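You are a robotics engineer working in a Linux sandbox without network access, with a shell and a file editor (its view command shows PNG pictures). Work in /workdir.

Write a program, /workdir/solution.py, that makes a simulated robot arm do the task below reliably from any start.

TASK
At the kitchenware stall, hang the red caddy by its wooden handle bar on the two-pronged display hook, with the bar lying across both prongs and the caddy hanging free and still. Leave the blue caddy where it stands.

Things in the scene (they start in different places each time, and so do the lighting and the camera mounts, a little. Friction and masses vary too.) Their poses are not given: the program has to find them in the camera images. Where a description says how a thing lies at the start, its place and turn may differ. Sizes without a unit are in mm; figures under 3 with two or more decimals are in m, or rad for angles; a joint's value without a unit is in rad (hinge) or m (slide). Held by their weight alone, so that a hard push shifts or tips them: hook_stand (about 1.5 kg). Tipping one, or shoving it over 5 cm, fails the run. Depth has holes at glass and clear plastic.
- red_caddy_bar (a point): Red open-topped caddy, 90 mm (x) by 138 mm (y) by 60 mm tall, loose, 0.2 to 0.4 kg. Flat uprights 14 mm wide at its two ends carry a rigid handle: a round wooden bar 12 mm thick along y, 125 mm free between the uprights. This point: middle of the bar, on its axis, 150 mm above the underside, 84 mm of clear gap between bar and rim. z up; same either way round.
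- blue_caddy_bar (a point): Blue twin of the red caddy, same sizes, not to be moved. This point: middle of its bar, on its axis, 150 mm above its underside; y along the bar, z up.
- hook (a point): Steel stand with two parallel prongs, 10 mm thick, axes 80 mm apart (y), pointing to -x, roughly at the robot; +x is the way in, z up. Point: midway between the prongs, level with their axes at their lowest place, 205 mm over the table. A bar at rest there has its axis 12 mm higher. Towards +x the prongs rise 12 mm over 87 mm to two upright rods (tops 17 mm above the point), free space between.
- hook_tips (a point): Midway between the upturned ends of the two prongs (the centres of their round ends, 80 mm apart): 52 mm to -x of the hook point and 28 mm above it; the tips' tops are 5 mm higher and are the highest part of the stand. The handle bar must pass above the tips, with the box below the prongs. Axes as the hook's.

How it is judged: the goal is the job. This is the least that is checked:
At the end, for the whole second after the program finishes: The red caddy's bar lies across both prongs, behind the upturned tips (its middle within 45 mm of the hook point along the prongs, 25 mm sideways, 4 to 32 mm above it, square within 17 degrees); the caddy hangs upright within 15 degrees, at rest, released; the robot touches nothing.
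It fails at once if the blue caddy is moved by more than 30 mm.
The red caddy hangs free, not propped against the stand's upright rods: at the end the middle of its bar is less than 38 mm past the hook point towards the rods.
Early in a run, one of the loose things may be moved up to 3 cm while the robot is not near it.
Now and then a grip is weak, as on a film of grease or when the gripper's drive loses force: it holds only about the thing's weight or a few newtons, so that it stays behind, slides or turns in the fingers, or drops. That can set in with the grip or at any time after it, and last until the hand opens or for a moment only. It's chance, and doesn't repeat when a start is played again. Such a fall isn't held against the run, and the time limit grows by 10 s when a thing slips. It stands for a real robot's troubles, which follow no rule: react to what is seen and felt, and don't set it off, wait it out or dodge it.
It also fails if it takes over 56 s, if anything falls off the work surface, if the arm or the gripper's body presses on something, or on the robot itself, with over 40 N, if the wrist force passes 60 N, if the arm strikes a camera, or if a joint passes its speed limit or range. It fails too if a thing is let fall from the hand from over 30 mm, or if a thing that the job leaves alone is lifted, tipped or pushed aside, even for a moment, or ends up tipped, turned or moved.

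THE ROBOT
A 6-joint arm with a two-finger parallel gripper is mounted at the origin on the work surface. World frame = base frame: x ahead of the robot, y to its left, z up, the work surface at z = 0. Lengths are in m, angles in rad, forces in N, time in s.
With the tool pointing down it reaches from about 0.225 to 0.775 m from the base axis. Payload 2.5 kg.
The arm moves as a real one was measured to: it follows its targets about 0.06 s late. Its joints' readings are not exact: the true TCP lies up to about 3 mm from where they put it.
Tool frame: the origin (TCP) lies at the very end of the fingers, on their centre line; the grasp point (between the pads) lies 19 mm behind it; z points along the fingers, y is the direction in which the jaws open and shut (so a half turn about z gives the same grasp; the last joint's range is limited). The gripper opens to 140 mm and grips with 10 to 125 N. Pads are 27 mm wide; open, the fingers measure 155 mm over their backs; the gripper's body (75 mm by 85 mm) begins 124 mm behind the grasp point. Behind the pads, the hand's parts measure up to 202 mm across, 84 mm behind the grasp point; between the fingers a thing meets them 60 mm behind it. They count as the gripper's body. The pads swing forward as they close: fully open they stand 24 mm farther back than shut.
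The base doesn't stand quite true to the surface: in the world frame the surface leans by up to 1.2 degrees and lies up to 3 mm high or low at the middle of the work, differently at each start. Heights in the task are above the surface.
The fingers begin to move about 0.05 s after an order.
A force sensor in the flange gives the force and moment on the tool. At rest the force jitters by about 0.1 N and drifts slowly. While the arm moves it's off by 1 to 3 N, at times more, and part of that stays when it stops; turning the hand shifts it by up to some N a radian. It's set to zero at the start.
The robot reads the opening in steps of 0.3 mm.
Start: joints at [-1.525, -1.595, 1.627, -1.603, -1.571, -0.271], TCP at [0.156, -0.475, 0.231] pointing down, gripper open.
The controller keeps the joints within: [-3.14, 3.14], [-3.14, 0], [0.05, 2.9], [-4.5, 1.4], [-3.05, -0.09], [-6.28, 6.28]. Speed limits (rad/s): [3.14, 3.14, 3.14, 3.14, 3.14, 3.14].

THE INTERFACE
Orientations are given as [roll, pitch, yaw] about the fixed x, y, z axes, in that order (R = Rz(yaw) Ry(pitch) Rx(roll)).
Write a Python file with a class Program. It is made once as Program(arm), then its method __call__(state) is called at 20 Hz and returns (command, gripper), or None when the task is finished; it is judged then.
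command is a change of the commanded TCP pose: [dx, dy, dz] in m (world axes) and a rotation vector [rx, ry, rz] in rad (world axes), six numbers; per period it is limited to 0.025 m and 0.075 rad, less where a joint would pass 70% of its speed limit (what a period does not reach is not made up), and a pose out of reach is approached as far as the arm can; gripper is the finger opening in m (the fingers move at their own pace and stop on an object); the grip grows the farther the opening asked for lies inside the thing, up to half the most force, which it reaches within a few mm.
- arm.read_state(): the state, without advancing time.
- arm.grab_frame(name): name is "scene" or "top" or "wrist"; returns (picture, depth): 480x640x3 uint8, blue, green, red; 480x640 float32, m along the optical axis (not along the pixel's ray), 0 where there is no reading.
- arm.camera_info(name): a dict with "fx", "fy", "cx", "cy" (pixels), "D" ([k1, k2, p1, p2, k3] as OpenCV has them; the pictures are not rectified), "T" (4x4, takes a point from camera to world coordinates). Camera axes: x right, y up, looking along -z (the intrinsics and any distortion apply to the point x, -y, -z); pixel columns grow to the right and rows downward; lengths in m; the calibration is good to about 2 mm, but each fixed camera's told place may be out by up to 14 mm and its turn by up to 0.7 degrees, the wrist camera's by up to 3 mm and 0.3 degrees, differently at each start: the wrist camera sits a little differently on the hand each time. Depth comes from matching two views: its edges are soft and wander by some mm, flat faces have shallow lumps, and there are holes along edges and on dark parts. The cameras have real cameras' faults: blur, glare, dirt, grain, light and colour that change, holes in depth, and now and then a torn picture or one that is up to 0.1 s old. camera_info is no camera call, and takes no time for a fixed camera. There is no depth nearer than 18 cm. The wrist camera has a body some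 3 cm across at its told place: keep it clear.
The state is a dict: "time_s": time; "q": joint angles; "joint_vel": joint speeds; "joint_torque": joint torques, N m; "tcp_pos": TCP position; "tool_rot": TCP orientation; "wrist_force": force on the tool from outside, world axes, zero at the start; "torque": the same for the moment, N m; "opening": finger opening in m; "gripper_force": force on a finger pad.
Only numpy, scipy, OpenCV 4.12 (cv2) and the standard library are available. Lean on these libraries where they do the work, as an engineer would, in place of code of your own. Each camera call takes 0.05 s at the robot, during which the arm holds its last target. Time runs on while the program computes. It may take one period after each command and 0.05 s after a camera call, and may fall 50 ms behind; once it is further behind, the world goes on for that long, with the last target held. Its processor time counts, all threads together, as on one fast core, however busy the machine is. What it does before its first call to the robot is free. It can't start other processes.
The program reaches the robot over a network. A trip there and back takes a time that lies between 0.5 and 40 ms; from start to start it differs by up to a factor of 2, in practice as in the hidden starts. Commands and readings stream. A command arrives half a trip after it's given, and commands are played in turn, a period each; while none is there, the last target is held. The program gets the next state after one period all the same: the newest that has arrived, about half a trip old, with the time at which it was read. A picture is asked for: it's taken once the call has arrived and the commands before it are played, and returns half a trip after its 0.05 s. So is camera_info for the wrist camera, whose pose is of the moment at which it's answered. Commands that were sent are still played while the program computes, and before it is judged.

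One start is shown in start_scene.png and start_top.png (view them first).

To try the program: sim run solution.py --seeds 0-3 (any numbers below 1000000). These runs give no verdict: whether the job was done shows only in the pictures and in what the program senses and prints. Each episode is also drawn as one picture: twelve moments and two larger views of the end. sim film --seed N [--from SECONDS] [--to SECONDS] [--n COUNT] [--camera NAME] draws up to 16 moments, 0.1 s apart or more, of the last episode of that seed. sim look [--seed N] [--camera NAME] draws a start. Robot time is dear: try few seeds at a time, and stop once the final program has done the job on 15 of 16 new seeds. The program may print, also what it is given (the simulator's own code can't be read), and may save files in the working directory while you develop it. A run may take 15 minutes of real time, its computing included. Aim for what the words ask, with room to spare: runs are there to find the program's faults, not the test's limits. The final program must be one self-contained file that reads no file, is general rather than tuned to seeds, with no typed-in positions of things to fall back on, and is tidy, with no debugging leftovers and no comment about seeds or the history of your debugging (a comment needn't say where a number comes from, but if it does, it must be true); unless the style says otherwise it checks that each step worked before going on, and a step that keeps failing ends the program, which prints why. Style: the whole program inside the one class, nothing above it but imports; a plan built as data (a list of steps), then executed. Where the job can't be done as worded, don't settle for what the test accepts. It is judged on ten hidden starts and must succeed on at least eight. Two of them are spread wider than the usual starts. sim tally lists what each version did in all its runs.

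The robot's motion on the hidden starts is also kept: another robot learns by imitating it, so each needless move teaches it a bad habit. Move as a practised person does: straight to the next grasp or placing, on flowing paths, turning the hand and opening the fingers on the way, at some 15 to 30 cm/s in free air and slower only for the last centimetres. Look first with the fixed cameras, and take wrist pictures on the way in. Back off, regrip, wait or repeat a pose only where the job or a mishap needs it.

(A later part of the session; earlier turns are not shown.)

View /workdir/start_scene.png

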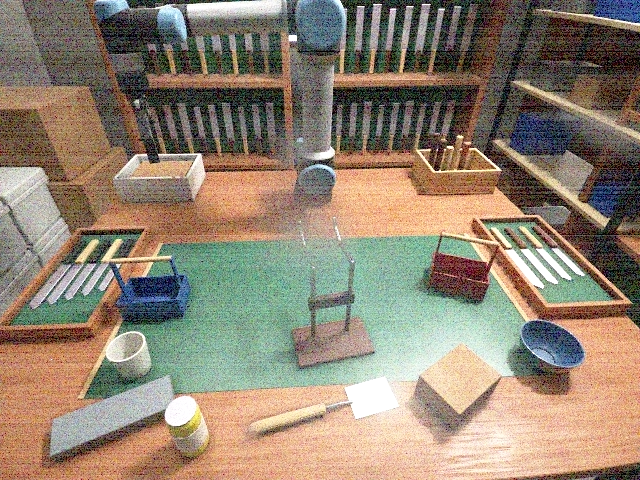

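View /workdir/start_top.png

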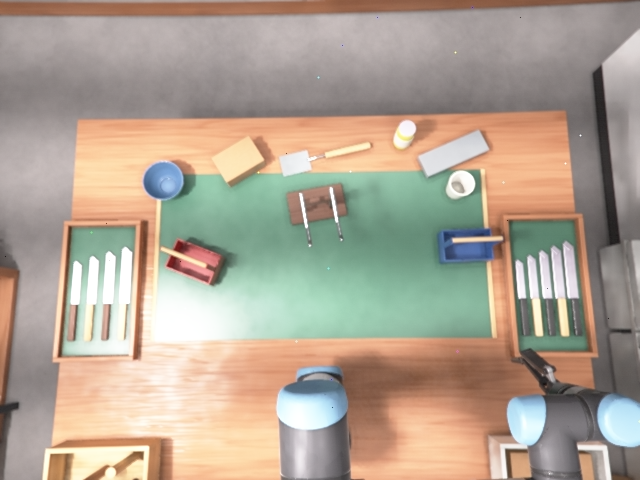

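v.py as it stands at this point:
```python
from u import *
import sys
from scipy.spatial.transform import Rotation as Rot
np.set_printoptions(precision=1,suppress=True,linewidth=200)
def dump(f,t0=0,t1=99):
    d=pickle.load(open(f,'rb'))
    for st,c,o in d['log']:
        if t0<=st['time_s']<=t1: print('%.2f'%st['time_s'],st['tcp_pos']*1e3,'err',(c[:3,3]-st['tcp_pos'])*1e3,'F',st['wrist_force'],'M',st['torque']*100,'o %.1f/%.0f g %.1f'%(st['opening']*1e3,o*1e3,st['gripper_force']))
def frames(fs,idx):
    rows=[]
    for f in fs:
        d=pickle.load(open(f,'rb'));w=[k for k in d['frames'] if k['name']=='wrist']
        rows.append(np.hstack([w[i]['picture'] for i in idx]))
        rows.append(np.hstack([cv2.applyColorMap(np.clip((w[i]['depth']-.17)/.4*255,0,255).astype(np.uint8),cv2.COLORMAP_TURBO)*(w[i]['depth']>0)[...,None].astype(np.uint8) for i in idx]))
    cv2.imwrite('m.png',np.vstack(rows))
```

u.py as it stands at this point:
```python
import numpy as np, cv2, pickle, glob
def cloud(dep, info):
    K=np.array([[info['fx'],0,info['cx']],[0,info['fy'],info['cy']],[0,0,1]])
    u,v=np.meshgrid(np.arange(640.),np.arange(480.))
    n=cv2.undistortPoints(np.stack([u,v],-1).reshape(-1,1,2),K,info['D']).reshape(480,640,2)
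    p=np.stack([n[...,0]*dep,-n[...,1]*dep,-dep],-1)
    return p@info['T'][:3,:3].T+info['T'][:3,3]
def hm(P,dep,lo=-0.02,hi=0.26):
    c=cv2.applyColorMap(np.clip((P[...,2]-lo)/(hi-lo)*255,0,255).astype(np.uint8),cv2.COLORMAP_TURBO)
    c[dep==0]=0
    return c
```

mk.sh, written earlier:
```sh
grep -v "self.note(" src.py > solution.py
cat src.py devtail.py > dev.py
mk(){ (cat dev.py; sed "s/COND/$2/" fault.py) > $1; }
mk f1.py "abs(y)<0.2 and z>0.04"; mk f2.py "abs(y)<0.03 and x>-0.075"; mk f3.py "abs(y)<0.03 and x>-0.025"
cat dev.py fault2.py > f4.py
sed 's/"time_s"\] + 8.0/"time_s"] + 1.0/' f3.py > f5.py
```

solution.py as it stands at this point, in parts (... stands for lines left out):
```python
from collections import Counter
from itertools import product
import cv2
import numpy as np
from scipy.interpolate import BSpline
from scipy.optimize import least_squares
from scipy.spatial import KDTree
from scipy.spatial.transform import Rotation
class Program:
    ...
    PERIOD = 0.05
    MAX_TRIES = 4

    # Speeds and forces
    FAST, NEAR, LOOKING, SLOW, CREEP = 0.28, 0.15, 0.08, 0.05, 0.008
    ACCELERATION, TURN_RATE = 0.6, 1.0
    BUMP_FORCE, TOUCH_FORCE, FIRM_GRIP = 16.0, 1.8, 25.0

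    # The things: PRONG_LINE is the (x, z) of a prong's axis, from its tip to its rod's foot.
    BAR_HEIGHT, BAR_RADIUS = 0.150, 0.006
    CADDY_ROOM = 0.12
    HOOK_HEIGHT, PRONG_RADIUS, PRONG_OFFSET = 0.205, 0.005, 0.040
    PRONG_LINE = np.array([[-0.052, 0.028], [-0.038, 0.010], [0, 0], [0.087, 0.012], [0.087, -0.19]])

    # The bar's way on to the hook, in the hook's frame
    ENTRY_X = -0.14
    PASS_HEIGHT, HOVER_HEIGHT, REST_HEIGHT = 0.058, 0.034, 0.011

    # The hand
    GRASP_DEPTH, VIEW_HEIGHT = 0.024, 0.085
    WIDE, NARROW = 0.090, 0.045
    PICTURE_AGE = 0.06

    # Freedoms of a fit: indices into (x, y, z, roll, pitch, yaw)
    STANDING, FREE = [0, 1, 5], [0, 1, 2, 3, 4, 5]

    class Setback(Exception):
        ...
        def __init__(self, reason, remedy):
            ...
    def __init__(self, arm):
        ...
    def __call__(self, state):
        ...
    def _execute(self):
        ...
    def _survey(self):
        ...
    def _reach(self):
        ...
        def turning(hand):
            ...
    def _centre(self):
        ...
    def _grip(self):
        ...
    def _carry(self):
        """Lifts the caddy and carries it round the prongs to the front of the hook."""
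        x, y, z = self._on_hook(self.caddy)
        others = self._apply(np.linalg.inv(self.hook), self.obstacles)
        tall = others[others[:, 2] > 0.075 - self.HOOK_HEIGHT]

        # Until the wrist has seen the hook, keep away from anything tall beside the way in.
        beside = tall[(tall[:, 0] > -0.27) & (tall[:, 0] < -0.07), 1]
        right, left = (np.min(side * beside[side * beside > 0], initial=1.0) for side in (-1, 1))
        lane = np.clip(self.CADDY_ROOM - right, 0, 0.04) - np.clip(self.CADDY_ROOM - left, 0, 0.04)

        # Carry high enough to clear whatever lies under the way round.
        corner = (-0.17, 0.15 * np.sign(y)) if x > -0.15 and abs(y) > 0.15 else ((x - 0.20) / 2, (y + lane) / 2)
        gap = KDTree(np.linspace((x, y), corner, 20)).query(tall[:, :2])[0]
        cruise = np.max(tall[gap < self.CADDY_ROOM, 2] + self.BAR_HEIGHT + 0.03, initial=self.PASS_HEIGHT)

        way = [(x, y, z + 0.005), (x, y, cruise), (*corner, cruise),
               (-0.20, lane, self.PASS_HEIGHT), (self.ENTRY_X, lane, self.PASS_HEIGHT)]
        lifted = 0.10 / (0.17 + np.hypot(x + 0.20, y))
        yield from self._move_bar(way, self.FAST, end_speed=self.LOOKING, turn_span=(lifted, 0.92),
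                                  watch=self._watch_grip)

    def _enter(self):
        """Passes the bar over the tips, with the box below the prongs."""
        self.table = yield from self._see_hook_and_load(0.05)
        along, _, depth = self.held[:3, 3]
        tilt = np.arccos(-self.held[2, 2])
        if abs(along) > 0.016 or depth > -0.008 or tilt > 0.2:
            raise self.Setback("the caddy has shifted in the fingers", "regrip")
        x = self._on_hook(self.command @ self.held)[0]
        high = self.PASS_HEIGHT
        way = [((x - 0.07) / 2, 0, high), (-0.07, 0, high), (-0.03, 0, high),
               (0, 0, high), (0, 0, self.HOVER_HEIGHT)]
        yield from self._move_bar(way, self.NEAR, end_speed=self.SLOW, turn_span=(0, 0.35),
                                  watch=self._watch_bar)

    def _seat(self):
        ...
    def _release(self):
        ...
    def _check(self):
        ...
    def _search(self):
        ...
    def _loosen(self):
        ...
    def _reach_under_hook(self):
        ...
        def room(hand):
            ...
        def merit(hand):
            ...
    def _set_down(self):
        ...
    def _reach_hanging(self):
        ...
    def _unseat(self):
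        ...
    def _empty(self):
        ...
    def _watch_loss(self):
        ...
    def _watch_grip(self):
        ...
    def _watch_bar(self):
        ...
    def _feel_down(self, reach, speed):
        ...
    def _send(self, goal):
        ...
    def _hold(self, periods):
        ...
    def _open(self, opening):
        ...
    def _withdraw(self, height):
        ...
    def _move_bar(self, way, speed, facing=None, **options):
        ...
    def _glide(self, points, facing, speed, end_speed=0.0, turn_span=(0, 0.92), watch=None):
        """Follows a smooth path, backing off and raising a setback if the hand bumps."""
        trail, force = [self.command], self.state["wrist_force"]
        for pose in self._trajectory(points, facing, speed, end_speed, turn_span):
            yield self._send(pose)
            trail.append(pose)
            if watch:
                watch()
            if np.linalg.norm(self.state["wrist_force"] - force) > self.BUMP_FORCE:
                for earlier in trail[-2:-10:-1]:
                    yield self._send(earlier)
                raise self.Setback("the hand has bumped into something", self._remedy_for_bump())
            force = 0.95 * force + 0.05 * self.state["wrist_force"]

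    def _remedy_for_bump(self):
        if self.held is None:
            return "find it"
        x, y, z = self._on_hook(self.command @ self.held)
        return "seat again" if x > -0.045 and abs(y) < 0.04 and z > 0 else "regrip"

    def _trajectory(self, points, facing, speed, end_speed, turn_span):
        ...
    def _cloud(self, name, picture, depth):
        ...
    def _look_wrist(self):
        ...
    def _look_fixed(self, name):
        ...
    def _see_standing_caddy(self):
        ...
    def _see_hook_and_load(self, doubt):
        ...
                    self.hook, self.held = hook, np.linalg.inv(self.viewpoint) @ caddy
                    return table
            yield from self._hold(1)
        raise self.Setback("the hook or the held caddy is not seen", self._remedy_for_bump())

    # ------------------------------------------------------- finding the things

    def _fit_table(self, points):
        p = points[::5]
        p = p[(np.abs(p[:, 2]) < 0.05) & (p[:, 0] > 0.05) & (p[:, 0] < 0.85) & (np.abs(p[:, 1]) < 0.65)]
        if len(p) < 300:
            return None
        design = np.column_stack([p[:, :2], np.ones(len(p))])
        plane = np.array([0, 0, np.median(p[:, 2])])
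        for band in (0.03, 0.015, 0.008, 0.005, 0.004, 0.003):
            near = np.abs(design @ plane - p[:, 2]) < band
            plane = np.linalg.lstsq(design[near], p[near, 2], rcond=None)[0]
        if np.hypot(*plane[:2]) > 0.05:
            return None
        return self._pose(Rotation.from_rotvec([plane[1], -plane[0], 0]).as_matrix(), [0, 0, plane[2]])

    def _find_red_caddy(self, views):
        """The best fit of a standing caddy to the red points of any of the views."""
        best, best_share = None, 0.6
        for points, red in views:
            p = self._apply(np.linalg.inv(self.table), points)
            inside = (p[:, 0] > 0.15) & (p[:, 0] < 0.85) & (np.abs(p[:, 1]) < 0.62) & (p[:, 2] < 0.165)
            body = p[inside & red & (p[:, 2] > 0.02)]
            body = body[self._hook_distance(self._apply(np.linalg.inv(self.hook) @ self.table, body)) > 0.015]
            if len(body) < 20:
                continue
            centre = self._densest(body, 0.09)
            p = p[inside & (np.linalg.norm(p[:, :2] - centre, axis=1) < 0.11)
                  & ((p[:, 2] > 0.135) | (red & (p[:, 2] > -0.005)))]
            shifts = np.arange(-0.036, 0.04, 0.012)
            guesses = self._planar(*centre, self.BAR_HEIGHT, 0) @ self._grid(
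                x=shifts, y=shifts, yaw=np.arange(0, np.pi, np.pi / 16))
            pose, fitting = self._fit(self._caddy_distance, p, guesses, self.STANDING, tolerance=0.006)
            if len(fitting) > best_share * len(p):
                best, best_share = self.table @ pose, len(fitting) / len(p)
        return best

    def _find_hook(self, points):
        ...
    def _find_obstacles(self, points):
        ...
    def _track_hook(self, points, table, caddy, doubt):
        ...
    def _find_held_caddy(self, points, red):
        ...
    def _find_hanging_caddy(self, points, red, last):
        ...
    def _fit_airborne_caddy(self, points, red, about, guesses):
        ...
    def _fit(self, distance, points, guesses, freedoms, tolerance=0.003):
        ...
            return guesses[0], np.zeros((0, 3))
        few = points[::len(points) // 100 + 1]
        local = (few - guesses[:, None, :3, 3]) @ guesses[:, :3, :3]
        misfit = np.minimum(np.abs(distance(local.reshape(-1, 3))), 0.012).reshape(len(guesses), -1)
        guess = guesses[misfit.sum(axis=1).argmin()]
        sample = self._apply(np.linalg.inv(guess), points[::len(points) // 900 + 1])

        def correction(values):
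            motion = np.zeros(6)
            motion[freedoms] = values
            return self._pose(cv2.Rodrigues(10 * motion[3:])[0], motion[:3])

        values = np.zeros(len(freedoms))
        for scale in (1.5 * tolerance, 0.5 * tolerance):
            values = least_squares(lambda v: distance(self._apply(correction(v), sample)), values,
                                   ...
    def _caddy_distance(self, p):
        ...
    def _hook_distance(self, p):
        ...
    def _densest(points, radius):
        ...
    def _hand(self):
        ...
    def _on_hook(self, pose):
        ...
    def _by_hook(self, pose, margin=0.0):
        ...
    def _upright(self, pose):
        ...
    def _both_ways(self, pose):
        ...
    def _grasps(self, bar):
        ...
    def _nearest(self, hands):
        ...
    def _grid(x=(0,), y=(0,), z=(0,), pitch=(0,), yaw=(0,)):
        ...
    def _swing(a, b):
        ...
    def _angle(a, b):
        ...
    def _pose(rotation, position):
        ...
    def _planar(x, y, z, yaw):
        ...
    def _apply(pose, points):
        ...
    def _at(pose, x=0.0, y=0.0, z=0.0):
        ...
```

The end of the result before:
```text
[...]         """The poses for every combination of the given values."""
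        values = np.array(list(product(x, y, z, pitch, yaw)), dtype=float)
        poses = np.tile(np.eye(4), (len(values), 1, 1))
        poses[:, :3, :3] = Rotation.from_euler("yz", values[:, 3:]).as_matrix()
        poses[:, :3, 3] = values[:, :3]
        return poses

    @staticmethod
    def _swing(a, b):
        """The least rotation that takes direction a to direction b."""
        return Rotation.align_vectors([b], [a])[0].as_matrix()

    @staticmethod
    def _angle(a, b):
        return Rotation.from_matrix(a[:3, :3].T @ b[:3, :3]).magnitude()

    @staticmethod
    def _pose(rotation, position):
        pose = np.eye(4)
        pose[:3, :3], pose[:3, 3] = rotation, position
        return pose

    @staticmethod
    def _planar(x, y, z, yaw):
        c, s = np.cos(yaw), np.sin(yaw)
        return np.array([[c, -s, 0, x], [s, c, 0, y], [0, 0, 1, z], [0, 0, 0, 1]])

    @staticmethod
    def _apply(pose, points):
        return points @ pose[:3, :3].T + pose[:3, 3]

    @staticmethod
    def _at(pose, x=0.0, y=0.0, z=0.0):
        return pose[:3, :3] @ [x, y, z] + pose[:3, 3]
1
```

```bash
cd /workdir; python3 - <<'E'
s=open('src.py').read()
def rep(a,b):
    global s
    assert s.count(a)==1,a
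    s=s.replace(a,b)
rep('''        tilt = np.arccos(-self.held[2, 2])
        if abs(along) > 0.016 or depth > -0.008 or tilt > 0.2:''','''        if abs(along) > 0.016 or depth > -0.008 or -self.held[2, 2] < np.cos(0.2):''')
rep('''        corner = (-0.17, 0.15 * np.sign(y)) if x > -0.15 and abs(y) > 0.15 else ((x - 0.20) / 2, (y + lane) / 2)
''','''        turn_in = np.clip(x, -0.20, -0.16) if abs(y) < 0.1 else -0.20
        corner = (-0.17, 0.15 * np.sign(y)) if x > -0.15 else ((x + turn_in) / 2, (y + lane) / 2)
''')
rep("(-0.20, lane, self.PASS_HEIGHT)","(turn_in, lane, self.PASS_HEIGHT)")
rep("np.hypot(x + 0.20, y)","np.hypot(x - turn_in, y)")
rep('''    # The things: PRONG_LINE is the (x, z) of a prong's axis, from its tip to its rod's foot.
    BAR_HEIGHT, BAR_RADIUS = 0.150, 0.006
    CADDY_ROOM = 0.12
''','''    # The caddy, and the room kept free around its middle
    BAR_HEIGHT, BAR_RADIUS, CADDY_ROOM = 0.150, 0.006, 0.12

    # The hook: PRONG_LINE is the (x, z) of a prong's axis, from its tip to its rod's foot.
''')
rep('''    # The hand
''','''    # The hand: fingertips below and above the bar, openings, and a wrist picture's usual age
''')
rep('''        def correction(values):
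''','''        def correction(values):
            """Turns are scaled to the motion they cause at 0.1 m, to compare with shifts."""
''')
s=s.replace("_remedy_for_bump","_remedy_here")
rep('''    def _remedy_here(self):
''','''    def _remedy_here(self):
        """How to start afresh, given where the hand is and whether it holds the bar."""
''')
open('src.py','w').write(s)
E
bash mk.sh; grep -c note solution.py; sim run solution.py --seeds 100-107 | grep -v drawn
```

```text
0
seed 100: ran (13.74 s, 0.07 s of it while the program computed)
  peaks (forces smoothed over 0.04 s; joint_speed as a share of its limit): {'wrist_N': 4.9, 'joint_speed': 0.43}
  printed:
    The red caddy hangs still, its bar at (0, 1, 11) mm from the hook point.
seed 101: ran (11.82 s, 0.06 s of it while the program computed)
  peaks (forces smoothed over 0.04 s; joint_speed as a share of its limit): {'wrist_N': 5.14, 'joint_speed': 0.39}
  printed:
    The red caddy hangs still, its bar at (1, 1, 10) mm from the hook point.
seed 102: ran (11.9 s, 0.06 s of it while the program computed)
  peaks (forces smoothed over 0.04 s; joint_speed as a share of its limit): {'wrist_N': 4.2, 'joint_speed': 0.44}
  printed:
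    The red caddy hangs still, its bar at (1, -1, 11) mm from the hook point.
seed 103: ran (12.95 s, 0.07 s of it while the program computed)
  peaks (forces smoothed over 0.04 s; joint_speed as a share of its limit): {'wrist_N': 1.99, 'joint_speed': 0.45}
  printed:
    3.3 s, centre: the caddy is not where it was seen; next: find it.
    6.1 s, centre: the caddy is not where it was seen; next: find it.
    8.9 s, centre: the caddy is not where it was seen; next: find it.
    Giving up, step 'centre' keeps failing: the caddy is not where it was seen.
seed 104: ran (12.97 s, 0.07 s of it while the program computed)
  peaks (forces smoothed over 0.04 s; joint_speed as a share of its limit): {'wrist_N': 4.18, 'joint_speed': 0.44}
  printed:
    The red caddy hangs still, its bar at (1, 1, 10) mm from the hook point.
seed 105: ran (12.36 s, 0.05 s of it while the program computed)
  peaks (forces smoothed over 0.04 s; joint_speed as a share of its limit): {'wrist_N': 4.59, 'joint_speed': 0.46}
  printed:
    The red caddy hangs still, its bar at (1, -0, 10) mm from the hook point.
seed 106: ran (14.37 s, 0.06 s of it while the program computed)
  peaks (forces smoothed over 0.04 s; joint_speed as a share of its limit): {'wrist_N': 4.24, 'joint_speed': 0.27}
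  printed:
    The red caddy hangs still, its bar at (1, -0, 10) mm from the hook point.
seed 107: ran (12.02 s, 0.07 s of it while the program computed)
  peaks (forces smoothed over 0.04 s; joint_speed as a share of its limit): {'wrist_N': 3.68, 'joint_speed': 0.43}
  printed:
    The red caddy hangs still, its bar at (1, 1, 10) mm from the hook point.
8 run
```

```bash
cd /workdir; sim run dev.py --seeds 103 | head -24; python3 -c "
from v import *
frames(sorted(glob.glob('data/run*'))[-1:],[1,2,3])"
```

View /workdir/m.png

```text
seed 103: ran (12.95 s, 0.07 s of it while the program computed)
  peaks (forces smoothed over 0.04 s; joint_speed as a share of its limit): {'wrist_N': 1.99, 'joint_speed': 0.45}
  printed:
    0.14 hookfit n=69 fit=61
    0.14 red pose=[ 403.  -425.3  146.7   -0.2    0.5  154.6] n=433 fit=389 high=50
    0.14 red pose=[ 406.7 -411.6  146.8   -0.2    0.5  153.4] n=305 fit=240 high=6
    0.14 survey caddy=[ 403.  -425.3  146.7   -0.2    0.5  154.6] hook=[474.2  51.5 201.8  -0.2  -0.5  12.7]
    2.04 standing pose=[ 409.  -417.1  148.6   -0.2    0.5  155. ] n=1343 fit=1273 bar=639
    3.3 s, centre: the caddy is not where it was seen; next: find it.
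    4.42 red pose=[ 409.1 -416.7  148.6   -0.2    0.5  154.8] n=2485 fit=2460 high=678
    4.42 search caddy=[ 409.1 -416.7  148.6   -0.2    0.5  154.8]
    4.55 red pose=[ 409.3 -416.8  148.6   -0.2    0.5  154.8] n=2528 fit=2506 high=680
    4.55 search caddy=[ 409.3 -416.8  148.6   -0.2    0.5  154.8]
    4.73 standing pose=[ 409.5 -416.7  147.1   -0.2    0.6  154.7] n=1388 fit=1314 bar=662
    6.1 s, centre: the caddy is not where it was seen; next: find it.
    7.21 red pose=[ 409.1 -416.7  147.    -0.2    0.6  154.7] n=2551 fit=2523 high=693
    7.21 search caddy=[ 409.1 -416.7  147.    -0.2    0.6  154.7]
    7.34 red pose=[ 409.6 -416.6  147.1   -0.2    0.6  154.7] n=2502 fit=2477 high=663
    7.34 search caddy=[ 409.6 -416.6  147.1   -0.2    0.6  154.7]
    7.47 standing pose=[ 409.4 -417.   147.    -0.2    0.6  154.5] n=1403 fit=1311 bar=673
    8.9 s, centre: the caddy is not where it was seen; next: find it.
    9.96 red pose=[ 409.1 -416.7  147.    -0.2    0.6  154.6] n=2514 fit=2489 high=681
    9.96 search caddy=[ 409.1 -416.7  147.    -0.2    0.6  154.6]
    10.08 red pose=[ 409.3 -416.8  147.    -0.2    0.6  154.7] n=2509 fit=2489 high=680
```

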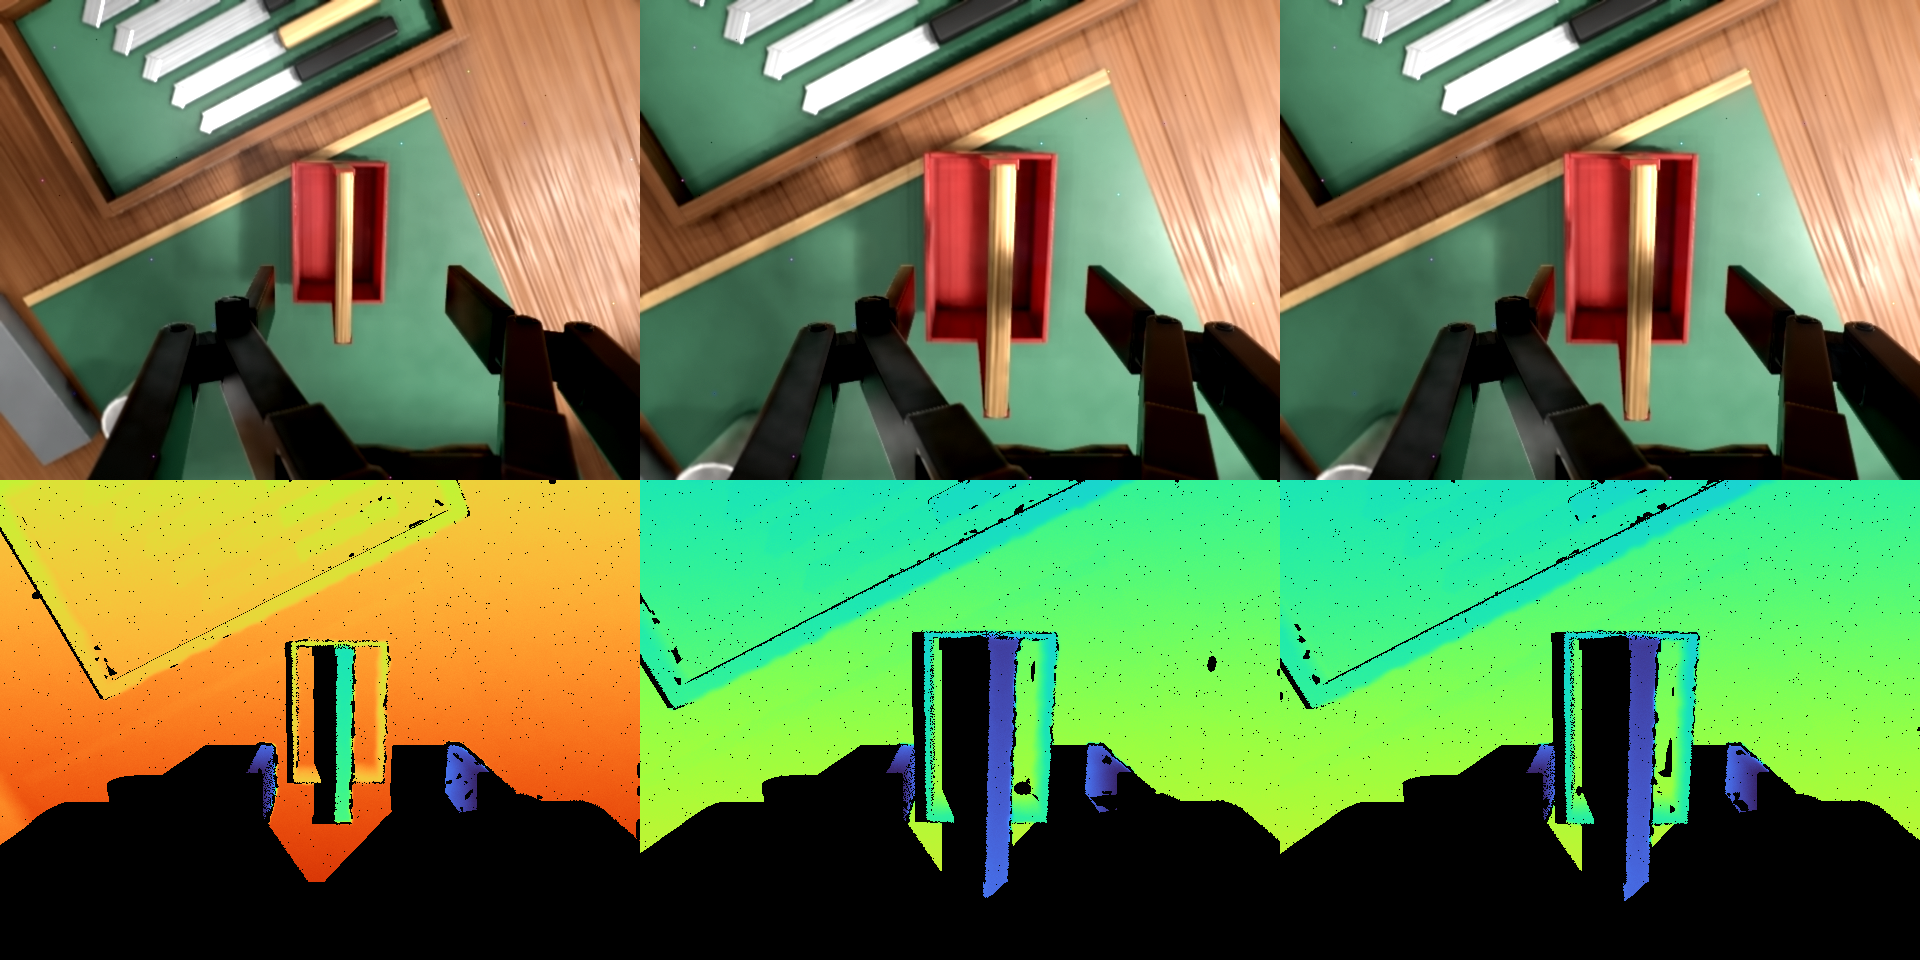

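```bash
cd /workdir; cp dev.py devold.py; python3 - <<'E'
s=open('src.py').read()
i=s.index("    def _fit_table");j=s.index("    def _find_red_caddy")
s=s[:i]+'''    def _fit_table(self, points):
        """The table: the near-level plane with most points on it and fewest below it."""
        p = points[::7]
        p = p[(np.abs(p[:, 2]) < 0.05) & (p[:, 0] > 0.05) & (p[:, 0] < 0.85) & (np.abs(p[:, 1]) < 0.65)]
        if len(p) < 200:
            return None
        design, z = np.column_stack([p[:, :2], np.ones(len(p))]), p[:, 2]
        picks = np.random.default_rng(0).integers(len(p), size=(300, 3))
        planes = (np.linalg.pinv(design[picks]) @ z[picks, None])[..., 0]
        planes = planes[np.hypot(planes[:, 0], planes[:, 1]) < 0.05]
        if not len(planes):
            return None
        above = z[::5] - planes @ design[::5].T
        plane = planes[np.argmax((np.abs(above) < 0.002).sum(axis=1) - 2 * (above < -0.005).sum(axis=1))]
        for band in (0.004, 0.003, 0.003):
            near = np.abs(design @ plane - z) < band
            plane = np.linalg.lstsq(design[near], z[near], rcond=None)[0]
        return self._pose(Rotation.from_rotvec([plane[1], -plane[0], 0]).as_matrix(), [0, 0, plane[2]])

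'''+s[j:]
open('src.py','w').write(s)
E
bash mk.sh; cat > g.py <<'E'
from u import *
import dev,devold,time
np.set_printoptions(precision=2,suppress=True,linewidth=220)
a,b=dev.Program(None),devold.Program(None);T=[]
for f in sorted(glob.glob('data/run*'))[2:]:
    try: d=pickle.load(open(f,'rb'))
    except Exception: continue
    r=[],[]
    for k in [k for k in d['frames'] if k['name']=='wrist'][:6]:
        dep=k['depth'][::2,::2].ravel();pts=a._apply(k['view']@d['mount'],d['rays']['wrist'][dep>0]*dep[dep>0,None])
        for p,o in zip((a,b),r):
            t=time.process_time();tb=p._fit_table(pts);T.append(time.process_time()-t);o.append(dev.s6(tb)[3:5] if tb is not None else [9,9])
    print(*[np.linalg.norm(np.array(o)-np.median(o,0),axis=1) for o in r])
print(np.mean(T[::2]))
for f in sorted(glob.glob('data/cap*')):
    d=pickle.load(open(f,'rb'))
    for n in('top','scene'):
        (im,dep),info=d[n];P=cloud(dep,info)[::2,::2][dep[::2,::2]>0];print((dev.s6(a._fit_table(P))-dev.s6(b._fit_table(P)))[2:5],end=' ')
E
OMP_NUM_THREADS=1 python3 g.py
```

```text
[0.03 0.15 0.15 0.14 0.03 0.11] [0.03 0.14 0.14 0.14 0.03 0.11]
[0.09 0.31 0.27 0.17 0.11 0.11] [0.08 0.3  0.29 0.17 0.08 0.12]
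[0.22 0.14 0.19 0.18 0.05 0.05] [0.21 0.15 0.17 0.18 0.04 0.05]
[0.1  0.34 0.19 0.16 0.09 0.12] [0.1  0.34 0.2  0.16 0.09 0.11]
[0.05 0.18 0.16 0.14 0.1  0.05] [0.05 0.2  0.19 0.13 0.1  0.05]
[0.19 0.13 0.17 0.05 0.04 0.04] [0.18 0.13 0.18 0.05 0.04 0.03]
[0.21 0.12 0.14 0.06 0.03 0.03] [0.21 0.13 0.15 0.06 0.03 0.02]
[0.58 0.06 0.04 0.14 0.08 0.06] [0.59 0.06 0.04 0.14 0.07 0.04]
[0.13 0.32 0.25 0.19 0.12 0.1 ] [0.11 0.34 2.64 0.17 0.11 0.1 ]
[0.2  0.3  0.33 0.05 0.01 0.03] [0.19 0.3  0.33 0.05 0.01 0.02]
[0.08 0.36 0.26 0.17 0.09 0.11] [0.07 0.36 0.27 0.16 0.07 0.09]
[0.36 0.07 0.1  0.07 0.05 0.07] [0.37 0.07 0.11 0.07 0.06 0.04]
[0.11 0.12 0.07 0.09 0.07 0.09] [0.09 0.11 0.06 0.09 0.07 0.1 ]
[0.12 0.11 0.18 0.18 0.21 0.11] [0.12 0.11 1.8  0.19 0.22 0.13]
[0.24 0.18 0.28 0.02 0.02 0.02] [0.27 0.17 0.28 0.03 0.01 0.01]
[0.07 0.24 0.31 0.07 0.25 0.16] [0.06 0.25 0.31 0.06 0.25 0.16]
[0.07 0.09 0.07 0.08 0.   0.01] [0.08 0.11 0.06 0.05 0.02 0.02]
[0.17 0.09 0.13 0.19 0.07 0.12] [0.16 0.09 0.13 0.18 0.07 0.11]
[0.08 0.28 0.16 0.12 0.03 0.06] [0.06 0.26 0.16 0.15 0.05 0.1 ]
[0.11 0.2  0.25 0.06 0.06 0.26] [0.09 0.21 0.27 0.06 0.07 0.26]
[0.2  0.12 0.14 0.15 0.11 0.12] [0.19 0.12 0.16 0.15 0.11 0.11]
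[0.1  0.05 0.03 0.04 0.03 0.03] [6.59 6.6  6.57 6.57 6.57 6.61]
0.002507470727272732
[-2.92 -0.01 -0.17] [ 0.06 -0.    0.01] [-1.9   0.16  0.01] [-0.25 -0.01 -0.02] [-0.02 -0.08  0.15] [-0.32 -0.   -0.02] [-1.17 -0.02 -0.02] [ 0.07 -0.    0.01] [-1.02 -0.02  0.05] [-0.   -0.01  0.01] [-1.14  0.05  0.02] [0.34 0.01 0.02] [-1.07  0.05  0.06] [ 0.07 -0.    0.01] [-0.03  0.01  0.06] [-0.09 -0.01 -0.01]
```

```bash
cd /workdir; sim run solution.py --seeds 103 | grep -v drawn; sim run solution.py --seeds 200-207 | grep -v "drawn\|printed"
```

```text
seed 103: ran (11.96 s, 0.06 s of it while the program computed)
  peaks (forces smoothed over 0.04 s; joint_speed as a share of its limit): {'wrist_N': 3.7, 'joint_speed': 0.45}
  printed:
    The red caddy hangs still, its bar at (1, 0, 10) mm from the hook point.
1 run
seed 200: ran (12.75 s, 0.07 s of it while the program computed)
  peaks (forces smoothed over 0.04 s; joint_speed as a share of its limit): {'wrist_N': 5.04, 'joint_speed': 0.35}
    The red caddy hangs still, its bar at (1, -1, 10) mm from the hook point.
seed 201: ran (13.26 s, 0.07 s of it while the program computed)
  peaks (forces smoothed over 0.04 s; joint_speed as a share of its limit): {'wrist_N': 4.67, 'joint_speed': 0.32}
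    The red caddy hangs still, its bar at (1, 1, 10) mm from the hook point.
seed 202: ran (11.98 s, 0.06 s of it while the program computed)
  peaks (forces smoothed over 0.04 s; joint_speed as a share of its limit): {'wrist_N': 4.0, 'joint_speed': 0.43}
    The red caddy hangs still, its bar at (1, -1, 10) mm from the hook point.
seed 203: ran (14.19 s, 0.07 s of it while the program computed)
  peaks (forces smoothed over 0.04 s; joint_speed as a share of its limit): {'wrist_N': 4.69, 'joint_speed': 0.51}
    The red caddy hangs still, its bar at (1, 0, 10) mm from the hook point.
seed 204: ran (13.15 s, 0.07 s of it while the program computed)
  peaks (forces smoothed over 0.04 s; joint_speed as a share of its limit): {'wrist_N': 4.35, 'joint_speed': 0.3}
    The red caddy hangs still, its bar at (0, -1, 11) mm from the hook point.
seed 205: ran (12.63 s, 0.06 s of it while the program computed)
  peaks (forces smoothed over 0.04 s; joint_speed as a share of its limit): {'wrist_N': 5.37, 'joint_speed': 0.31}
    The red caddy hangs still, its bar at (0, -1, 11) mm from the hook point.
seed 206: ran (12.18 s, 0.05 s of it while the program computed)
  peaks (forces smoothed over 0.04 s; joint_speed as a share of its limit): {'wrist_N': 3.77, 'joint_speed': 0.47}
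    The red caddy hangs still, its bar at (1, -0, 11) mm from the hook point.
seed 207: ran (11.59 s, 0.06 s of it while the program computed)
  peaks (forces smoothed over 0.04 s; joint_speed as a share of its limit): {'wrist_N': 5.04, 'joint_speed': 0.48}
    The red caddy hangs still, its bar at (1, 1, 10) mm from the hook point.
8 run
```

```bash
cd /workdir; sim run solution.py --seeds 208-215 | grep -v "drawn\|printed"; python3 -c "
import cv2,numpy as np,glob
im=[cv2.resize(cv2.imread(glob.glob(f'pics/film_*_{i}.png')[-1])[675:],None,fx=.45,fy=.45,interpolation=cv2.INTER_AREA) for i in range(200,216)]
cv2.imwrite('m.png',np.vstack([np.hstack(im[i:i+4]) for i in range(0,16,4)]))"; sim tally
```

View /workdir/m.png

```text
seed 208: ran (12.33 s, 0.06 s of it while the program computed)
  peaks (forces smoothed over 0.04 s; joint_speed as a share of its limit): {'wrist_N': 5.5, 'joint_speed': 0.42}
    The red caddy hangs still, its bar at (1, -0, 11) mm from the hook point.
seed 209: ran (12.07 s, 0.06 s of it while the program computed)
  peaks (forces smoothed over 0.04 s; joint_speed as a share of its limit): {'wrist_N': 4.85, 'joint_speed': 0.4}
    The red caddy hangs still, its bar at (1, -1, 11) mm from the hook point.
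seed 210: ran (12.31 s, 0.07 s of it while the program computed)
  peaks (forces smoothed over 0.04 s; joint_speed as a share of its limit): {'wrist_N': 5.0, 'joint_speed': 0.43}
    The red caddy hangs still, its bar at (1, 0, 11) mm from the hook point.
seed 211: ran (13.52 s, 0.07 s of it while the program computed)
  peaks (forces smoothed over 0.04 s; joint_speed as a share of its limit): {'wrist_N': 5.51, 'joint_speed': 0.4}
    The red caddy hangs still, its bar at (1, -0, 10) mm from the hook point.
seed 212: ran (11.98 s, 0.05 s of it while the program computed)
  peaks (forces smoothed over 0.04 s; joint_speed as a share of its limit): {'wrist_N': 4.67, 'joint_speed': 0.46}
    The red caddy hangs still, its bar at (1, 1, 10) mm from the hook point.
seed 213: ran (13.22 s, 0.07 s of it while the program computed)
  peaks (forces smoothed over 0.04 s; joint_speed as a share of its limit): {'wrist_N': 4.8, 'joint_speed': 0.41}
    The red caddy hangs still, its bar at (1, -0, 10) mm from the hook point.
seed 214: ran (13.67 s, 0.06 s of it while the program computed)
  peaks (forces smoothed over 0.04 s; joint_speed as a share of its limit): {'wrist_N': 5.35, 'joint_speed': 0.28}
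    The red caddy hangs still, its bar at (1, 0, 10) mm from the hook point.
seed 215: ran (13.58 s, 0.06 s of it while the program computed)
  peaks (forces smoothed over 0.04 s; joint_speed as a share of its limit): {'wrist_N': 4.23, 'joint_speed': 0.27}
    The red caddy hangs still, its bar at (1, -1, 11) mm from the hook point.
8 run
versions 1-5: 16 runs
version 6, f3.py: 1 runs, on seeds 6; peak wrist force 5 N, highest fall 28 mm, largest shift of a thing to be left alone 0 mm
version 7, f2.py: 1 runs, on seeds 5; peak wrist force 33 N, highest fall 78 mm, largest shift of a thing to be left alone 0 mm
version 8, dev.py: 6 runs, on seeds 10-15; peak wrist force 5 N, highest fall 0 mm, largest shift of a thing to be left alone 0 mm
version 9, f4.py: 1 runs, on seeds 20; peak wrist force 5 N, highest fall 0 mm, largest shift of a thing to be left alone 0 mm
version 10, f2.py: 1 runs, on seeds 21; peak wrist force 12 N, highest fall 93 mm, largest shift of a thing to be left alone 0 mm
version 11, f5.py: 1 runs, on seeds 22; peak wrist force 61 N, highest fall 0 mm, largest shift of a thing to be left alone 140 mm
version 12, dev.py: 4 runs, on seeds 22,33-34,49; peak wrist force 5 N, highest fall 0 mm, largest shift of a thing to be left alone 0 mm
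version 13, f4.py: 1 runs, on seeds 22; peak wrist force 5 N, highest fall 0 mm, largest shift of a thing to be left alone 0 mm
version 14, f5.py: 1 runs, on seeds 49; peak wrist force 4 N, highest fall 24 mm, largest shift of a thing to be left alone 0 mm
version 15, solution.py: 8 runs, on seeds 100-107; peak wrist force 5 N, highest fall 0 mm, largest shift of a thing to be left alone 0 mm
version 16, dev.py: 1 runs, on seeds 103; peak wrist force 2 N, highest fall 0 mm, largest shift of a thing to be left alone 0 mm
version 17, solution.py as it stands: 17 runs, on seeds 103,200-215; peak wrist force 6 N, highest fall 0 mm, largest shift of a thing to be left alone 0 mm
```

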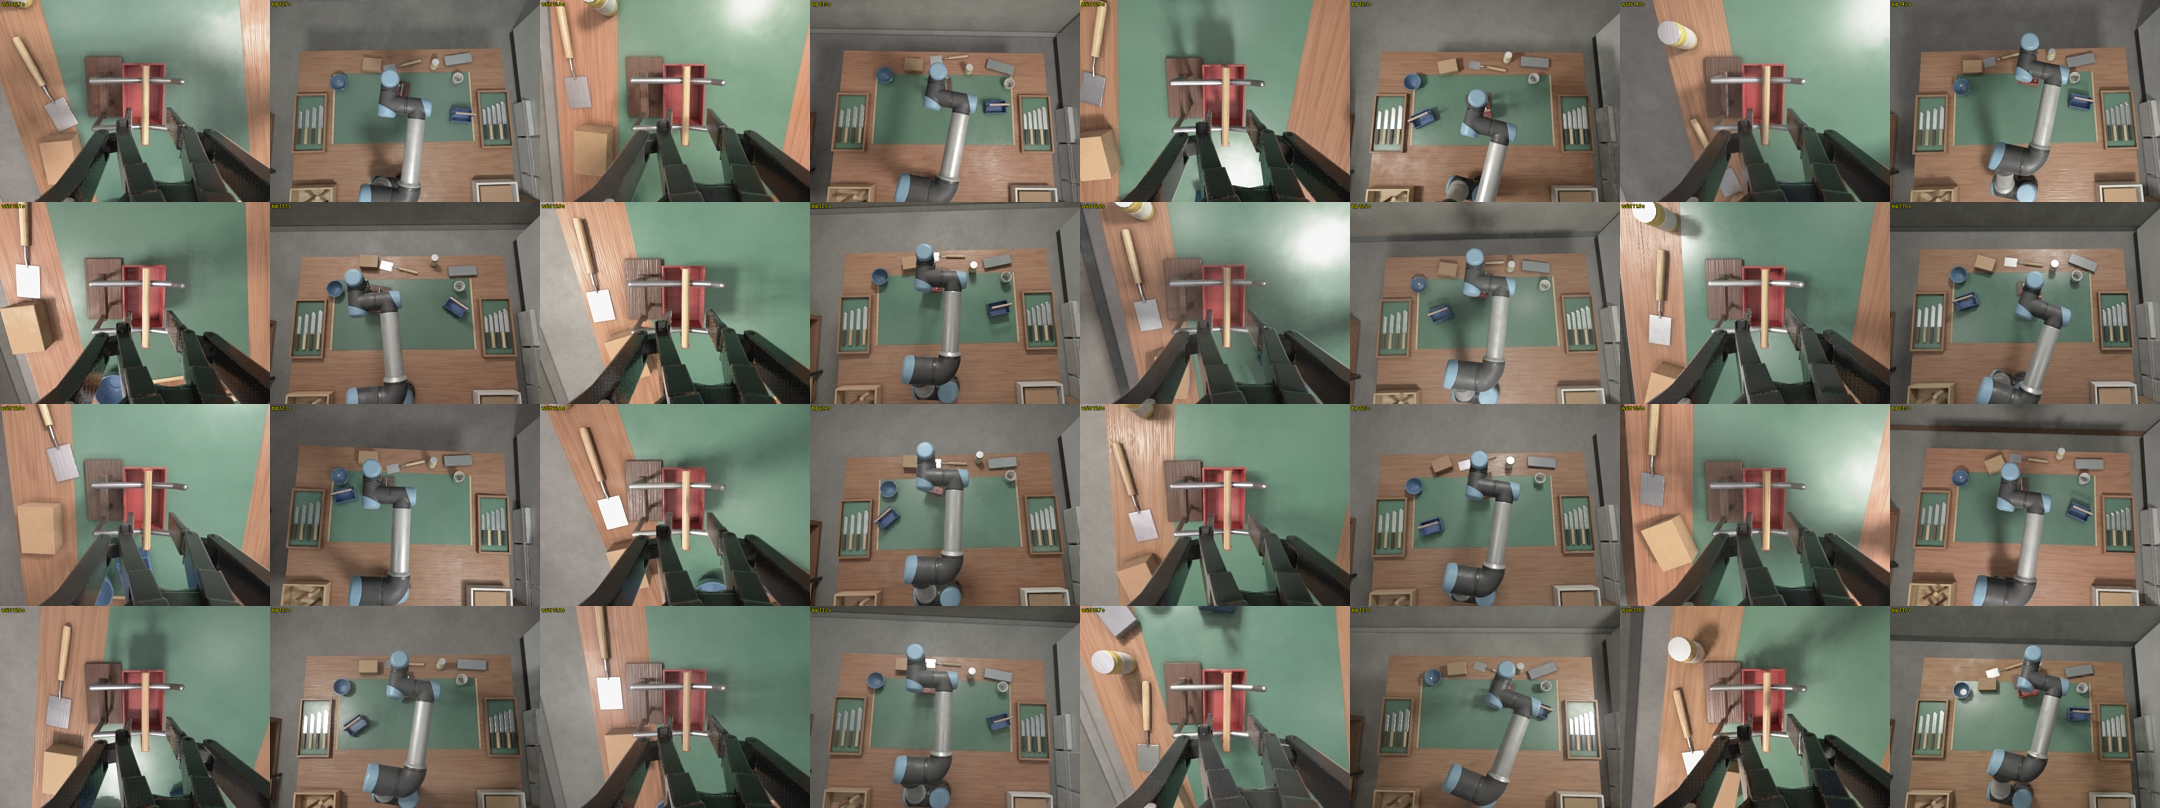

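```bash
cd /workdir; mkdir -p scratch; for f in *.py *.sh m.png m2.png data; do [ $f != solution.py ] && mv $f scratch/; done; rm -rf __pycache__; ls; grep -n -i "seed\|note\|debug\|open(\"" solution.py; wc -l solution.py; sim tally solution.py | tail -1
```

```text
pics
scratch
solution.py
start_scene.png
start_top.png
761 solution.py
version 17, solution.py as it stands: 17 runs, on seeds 103,200-215; peak wrist force 6 N, highest fall 0 mm, largest shift of a thing to be left alone 0 mm
```

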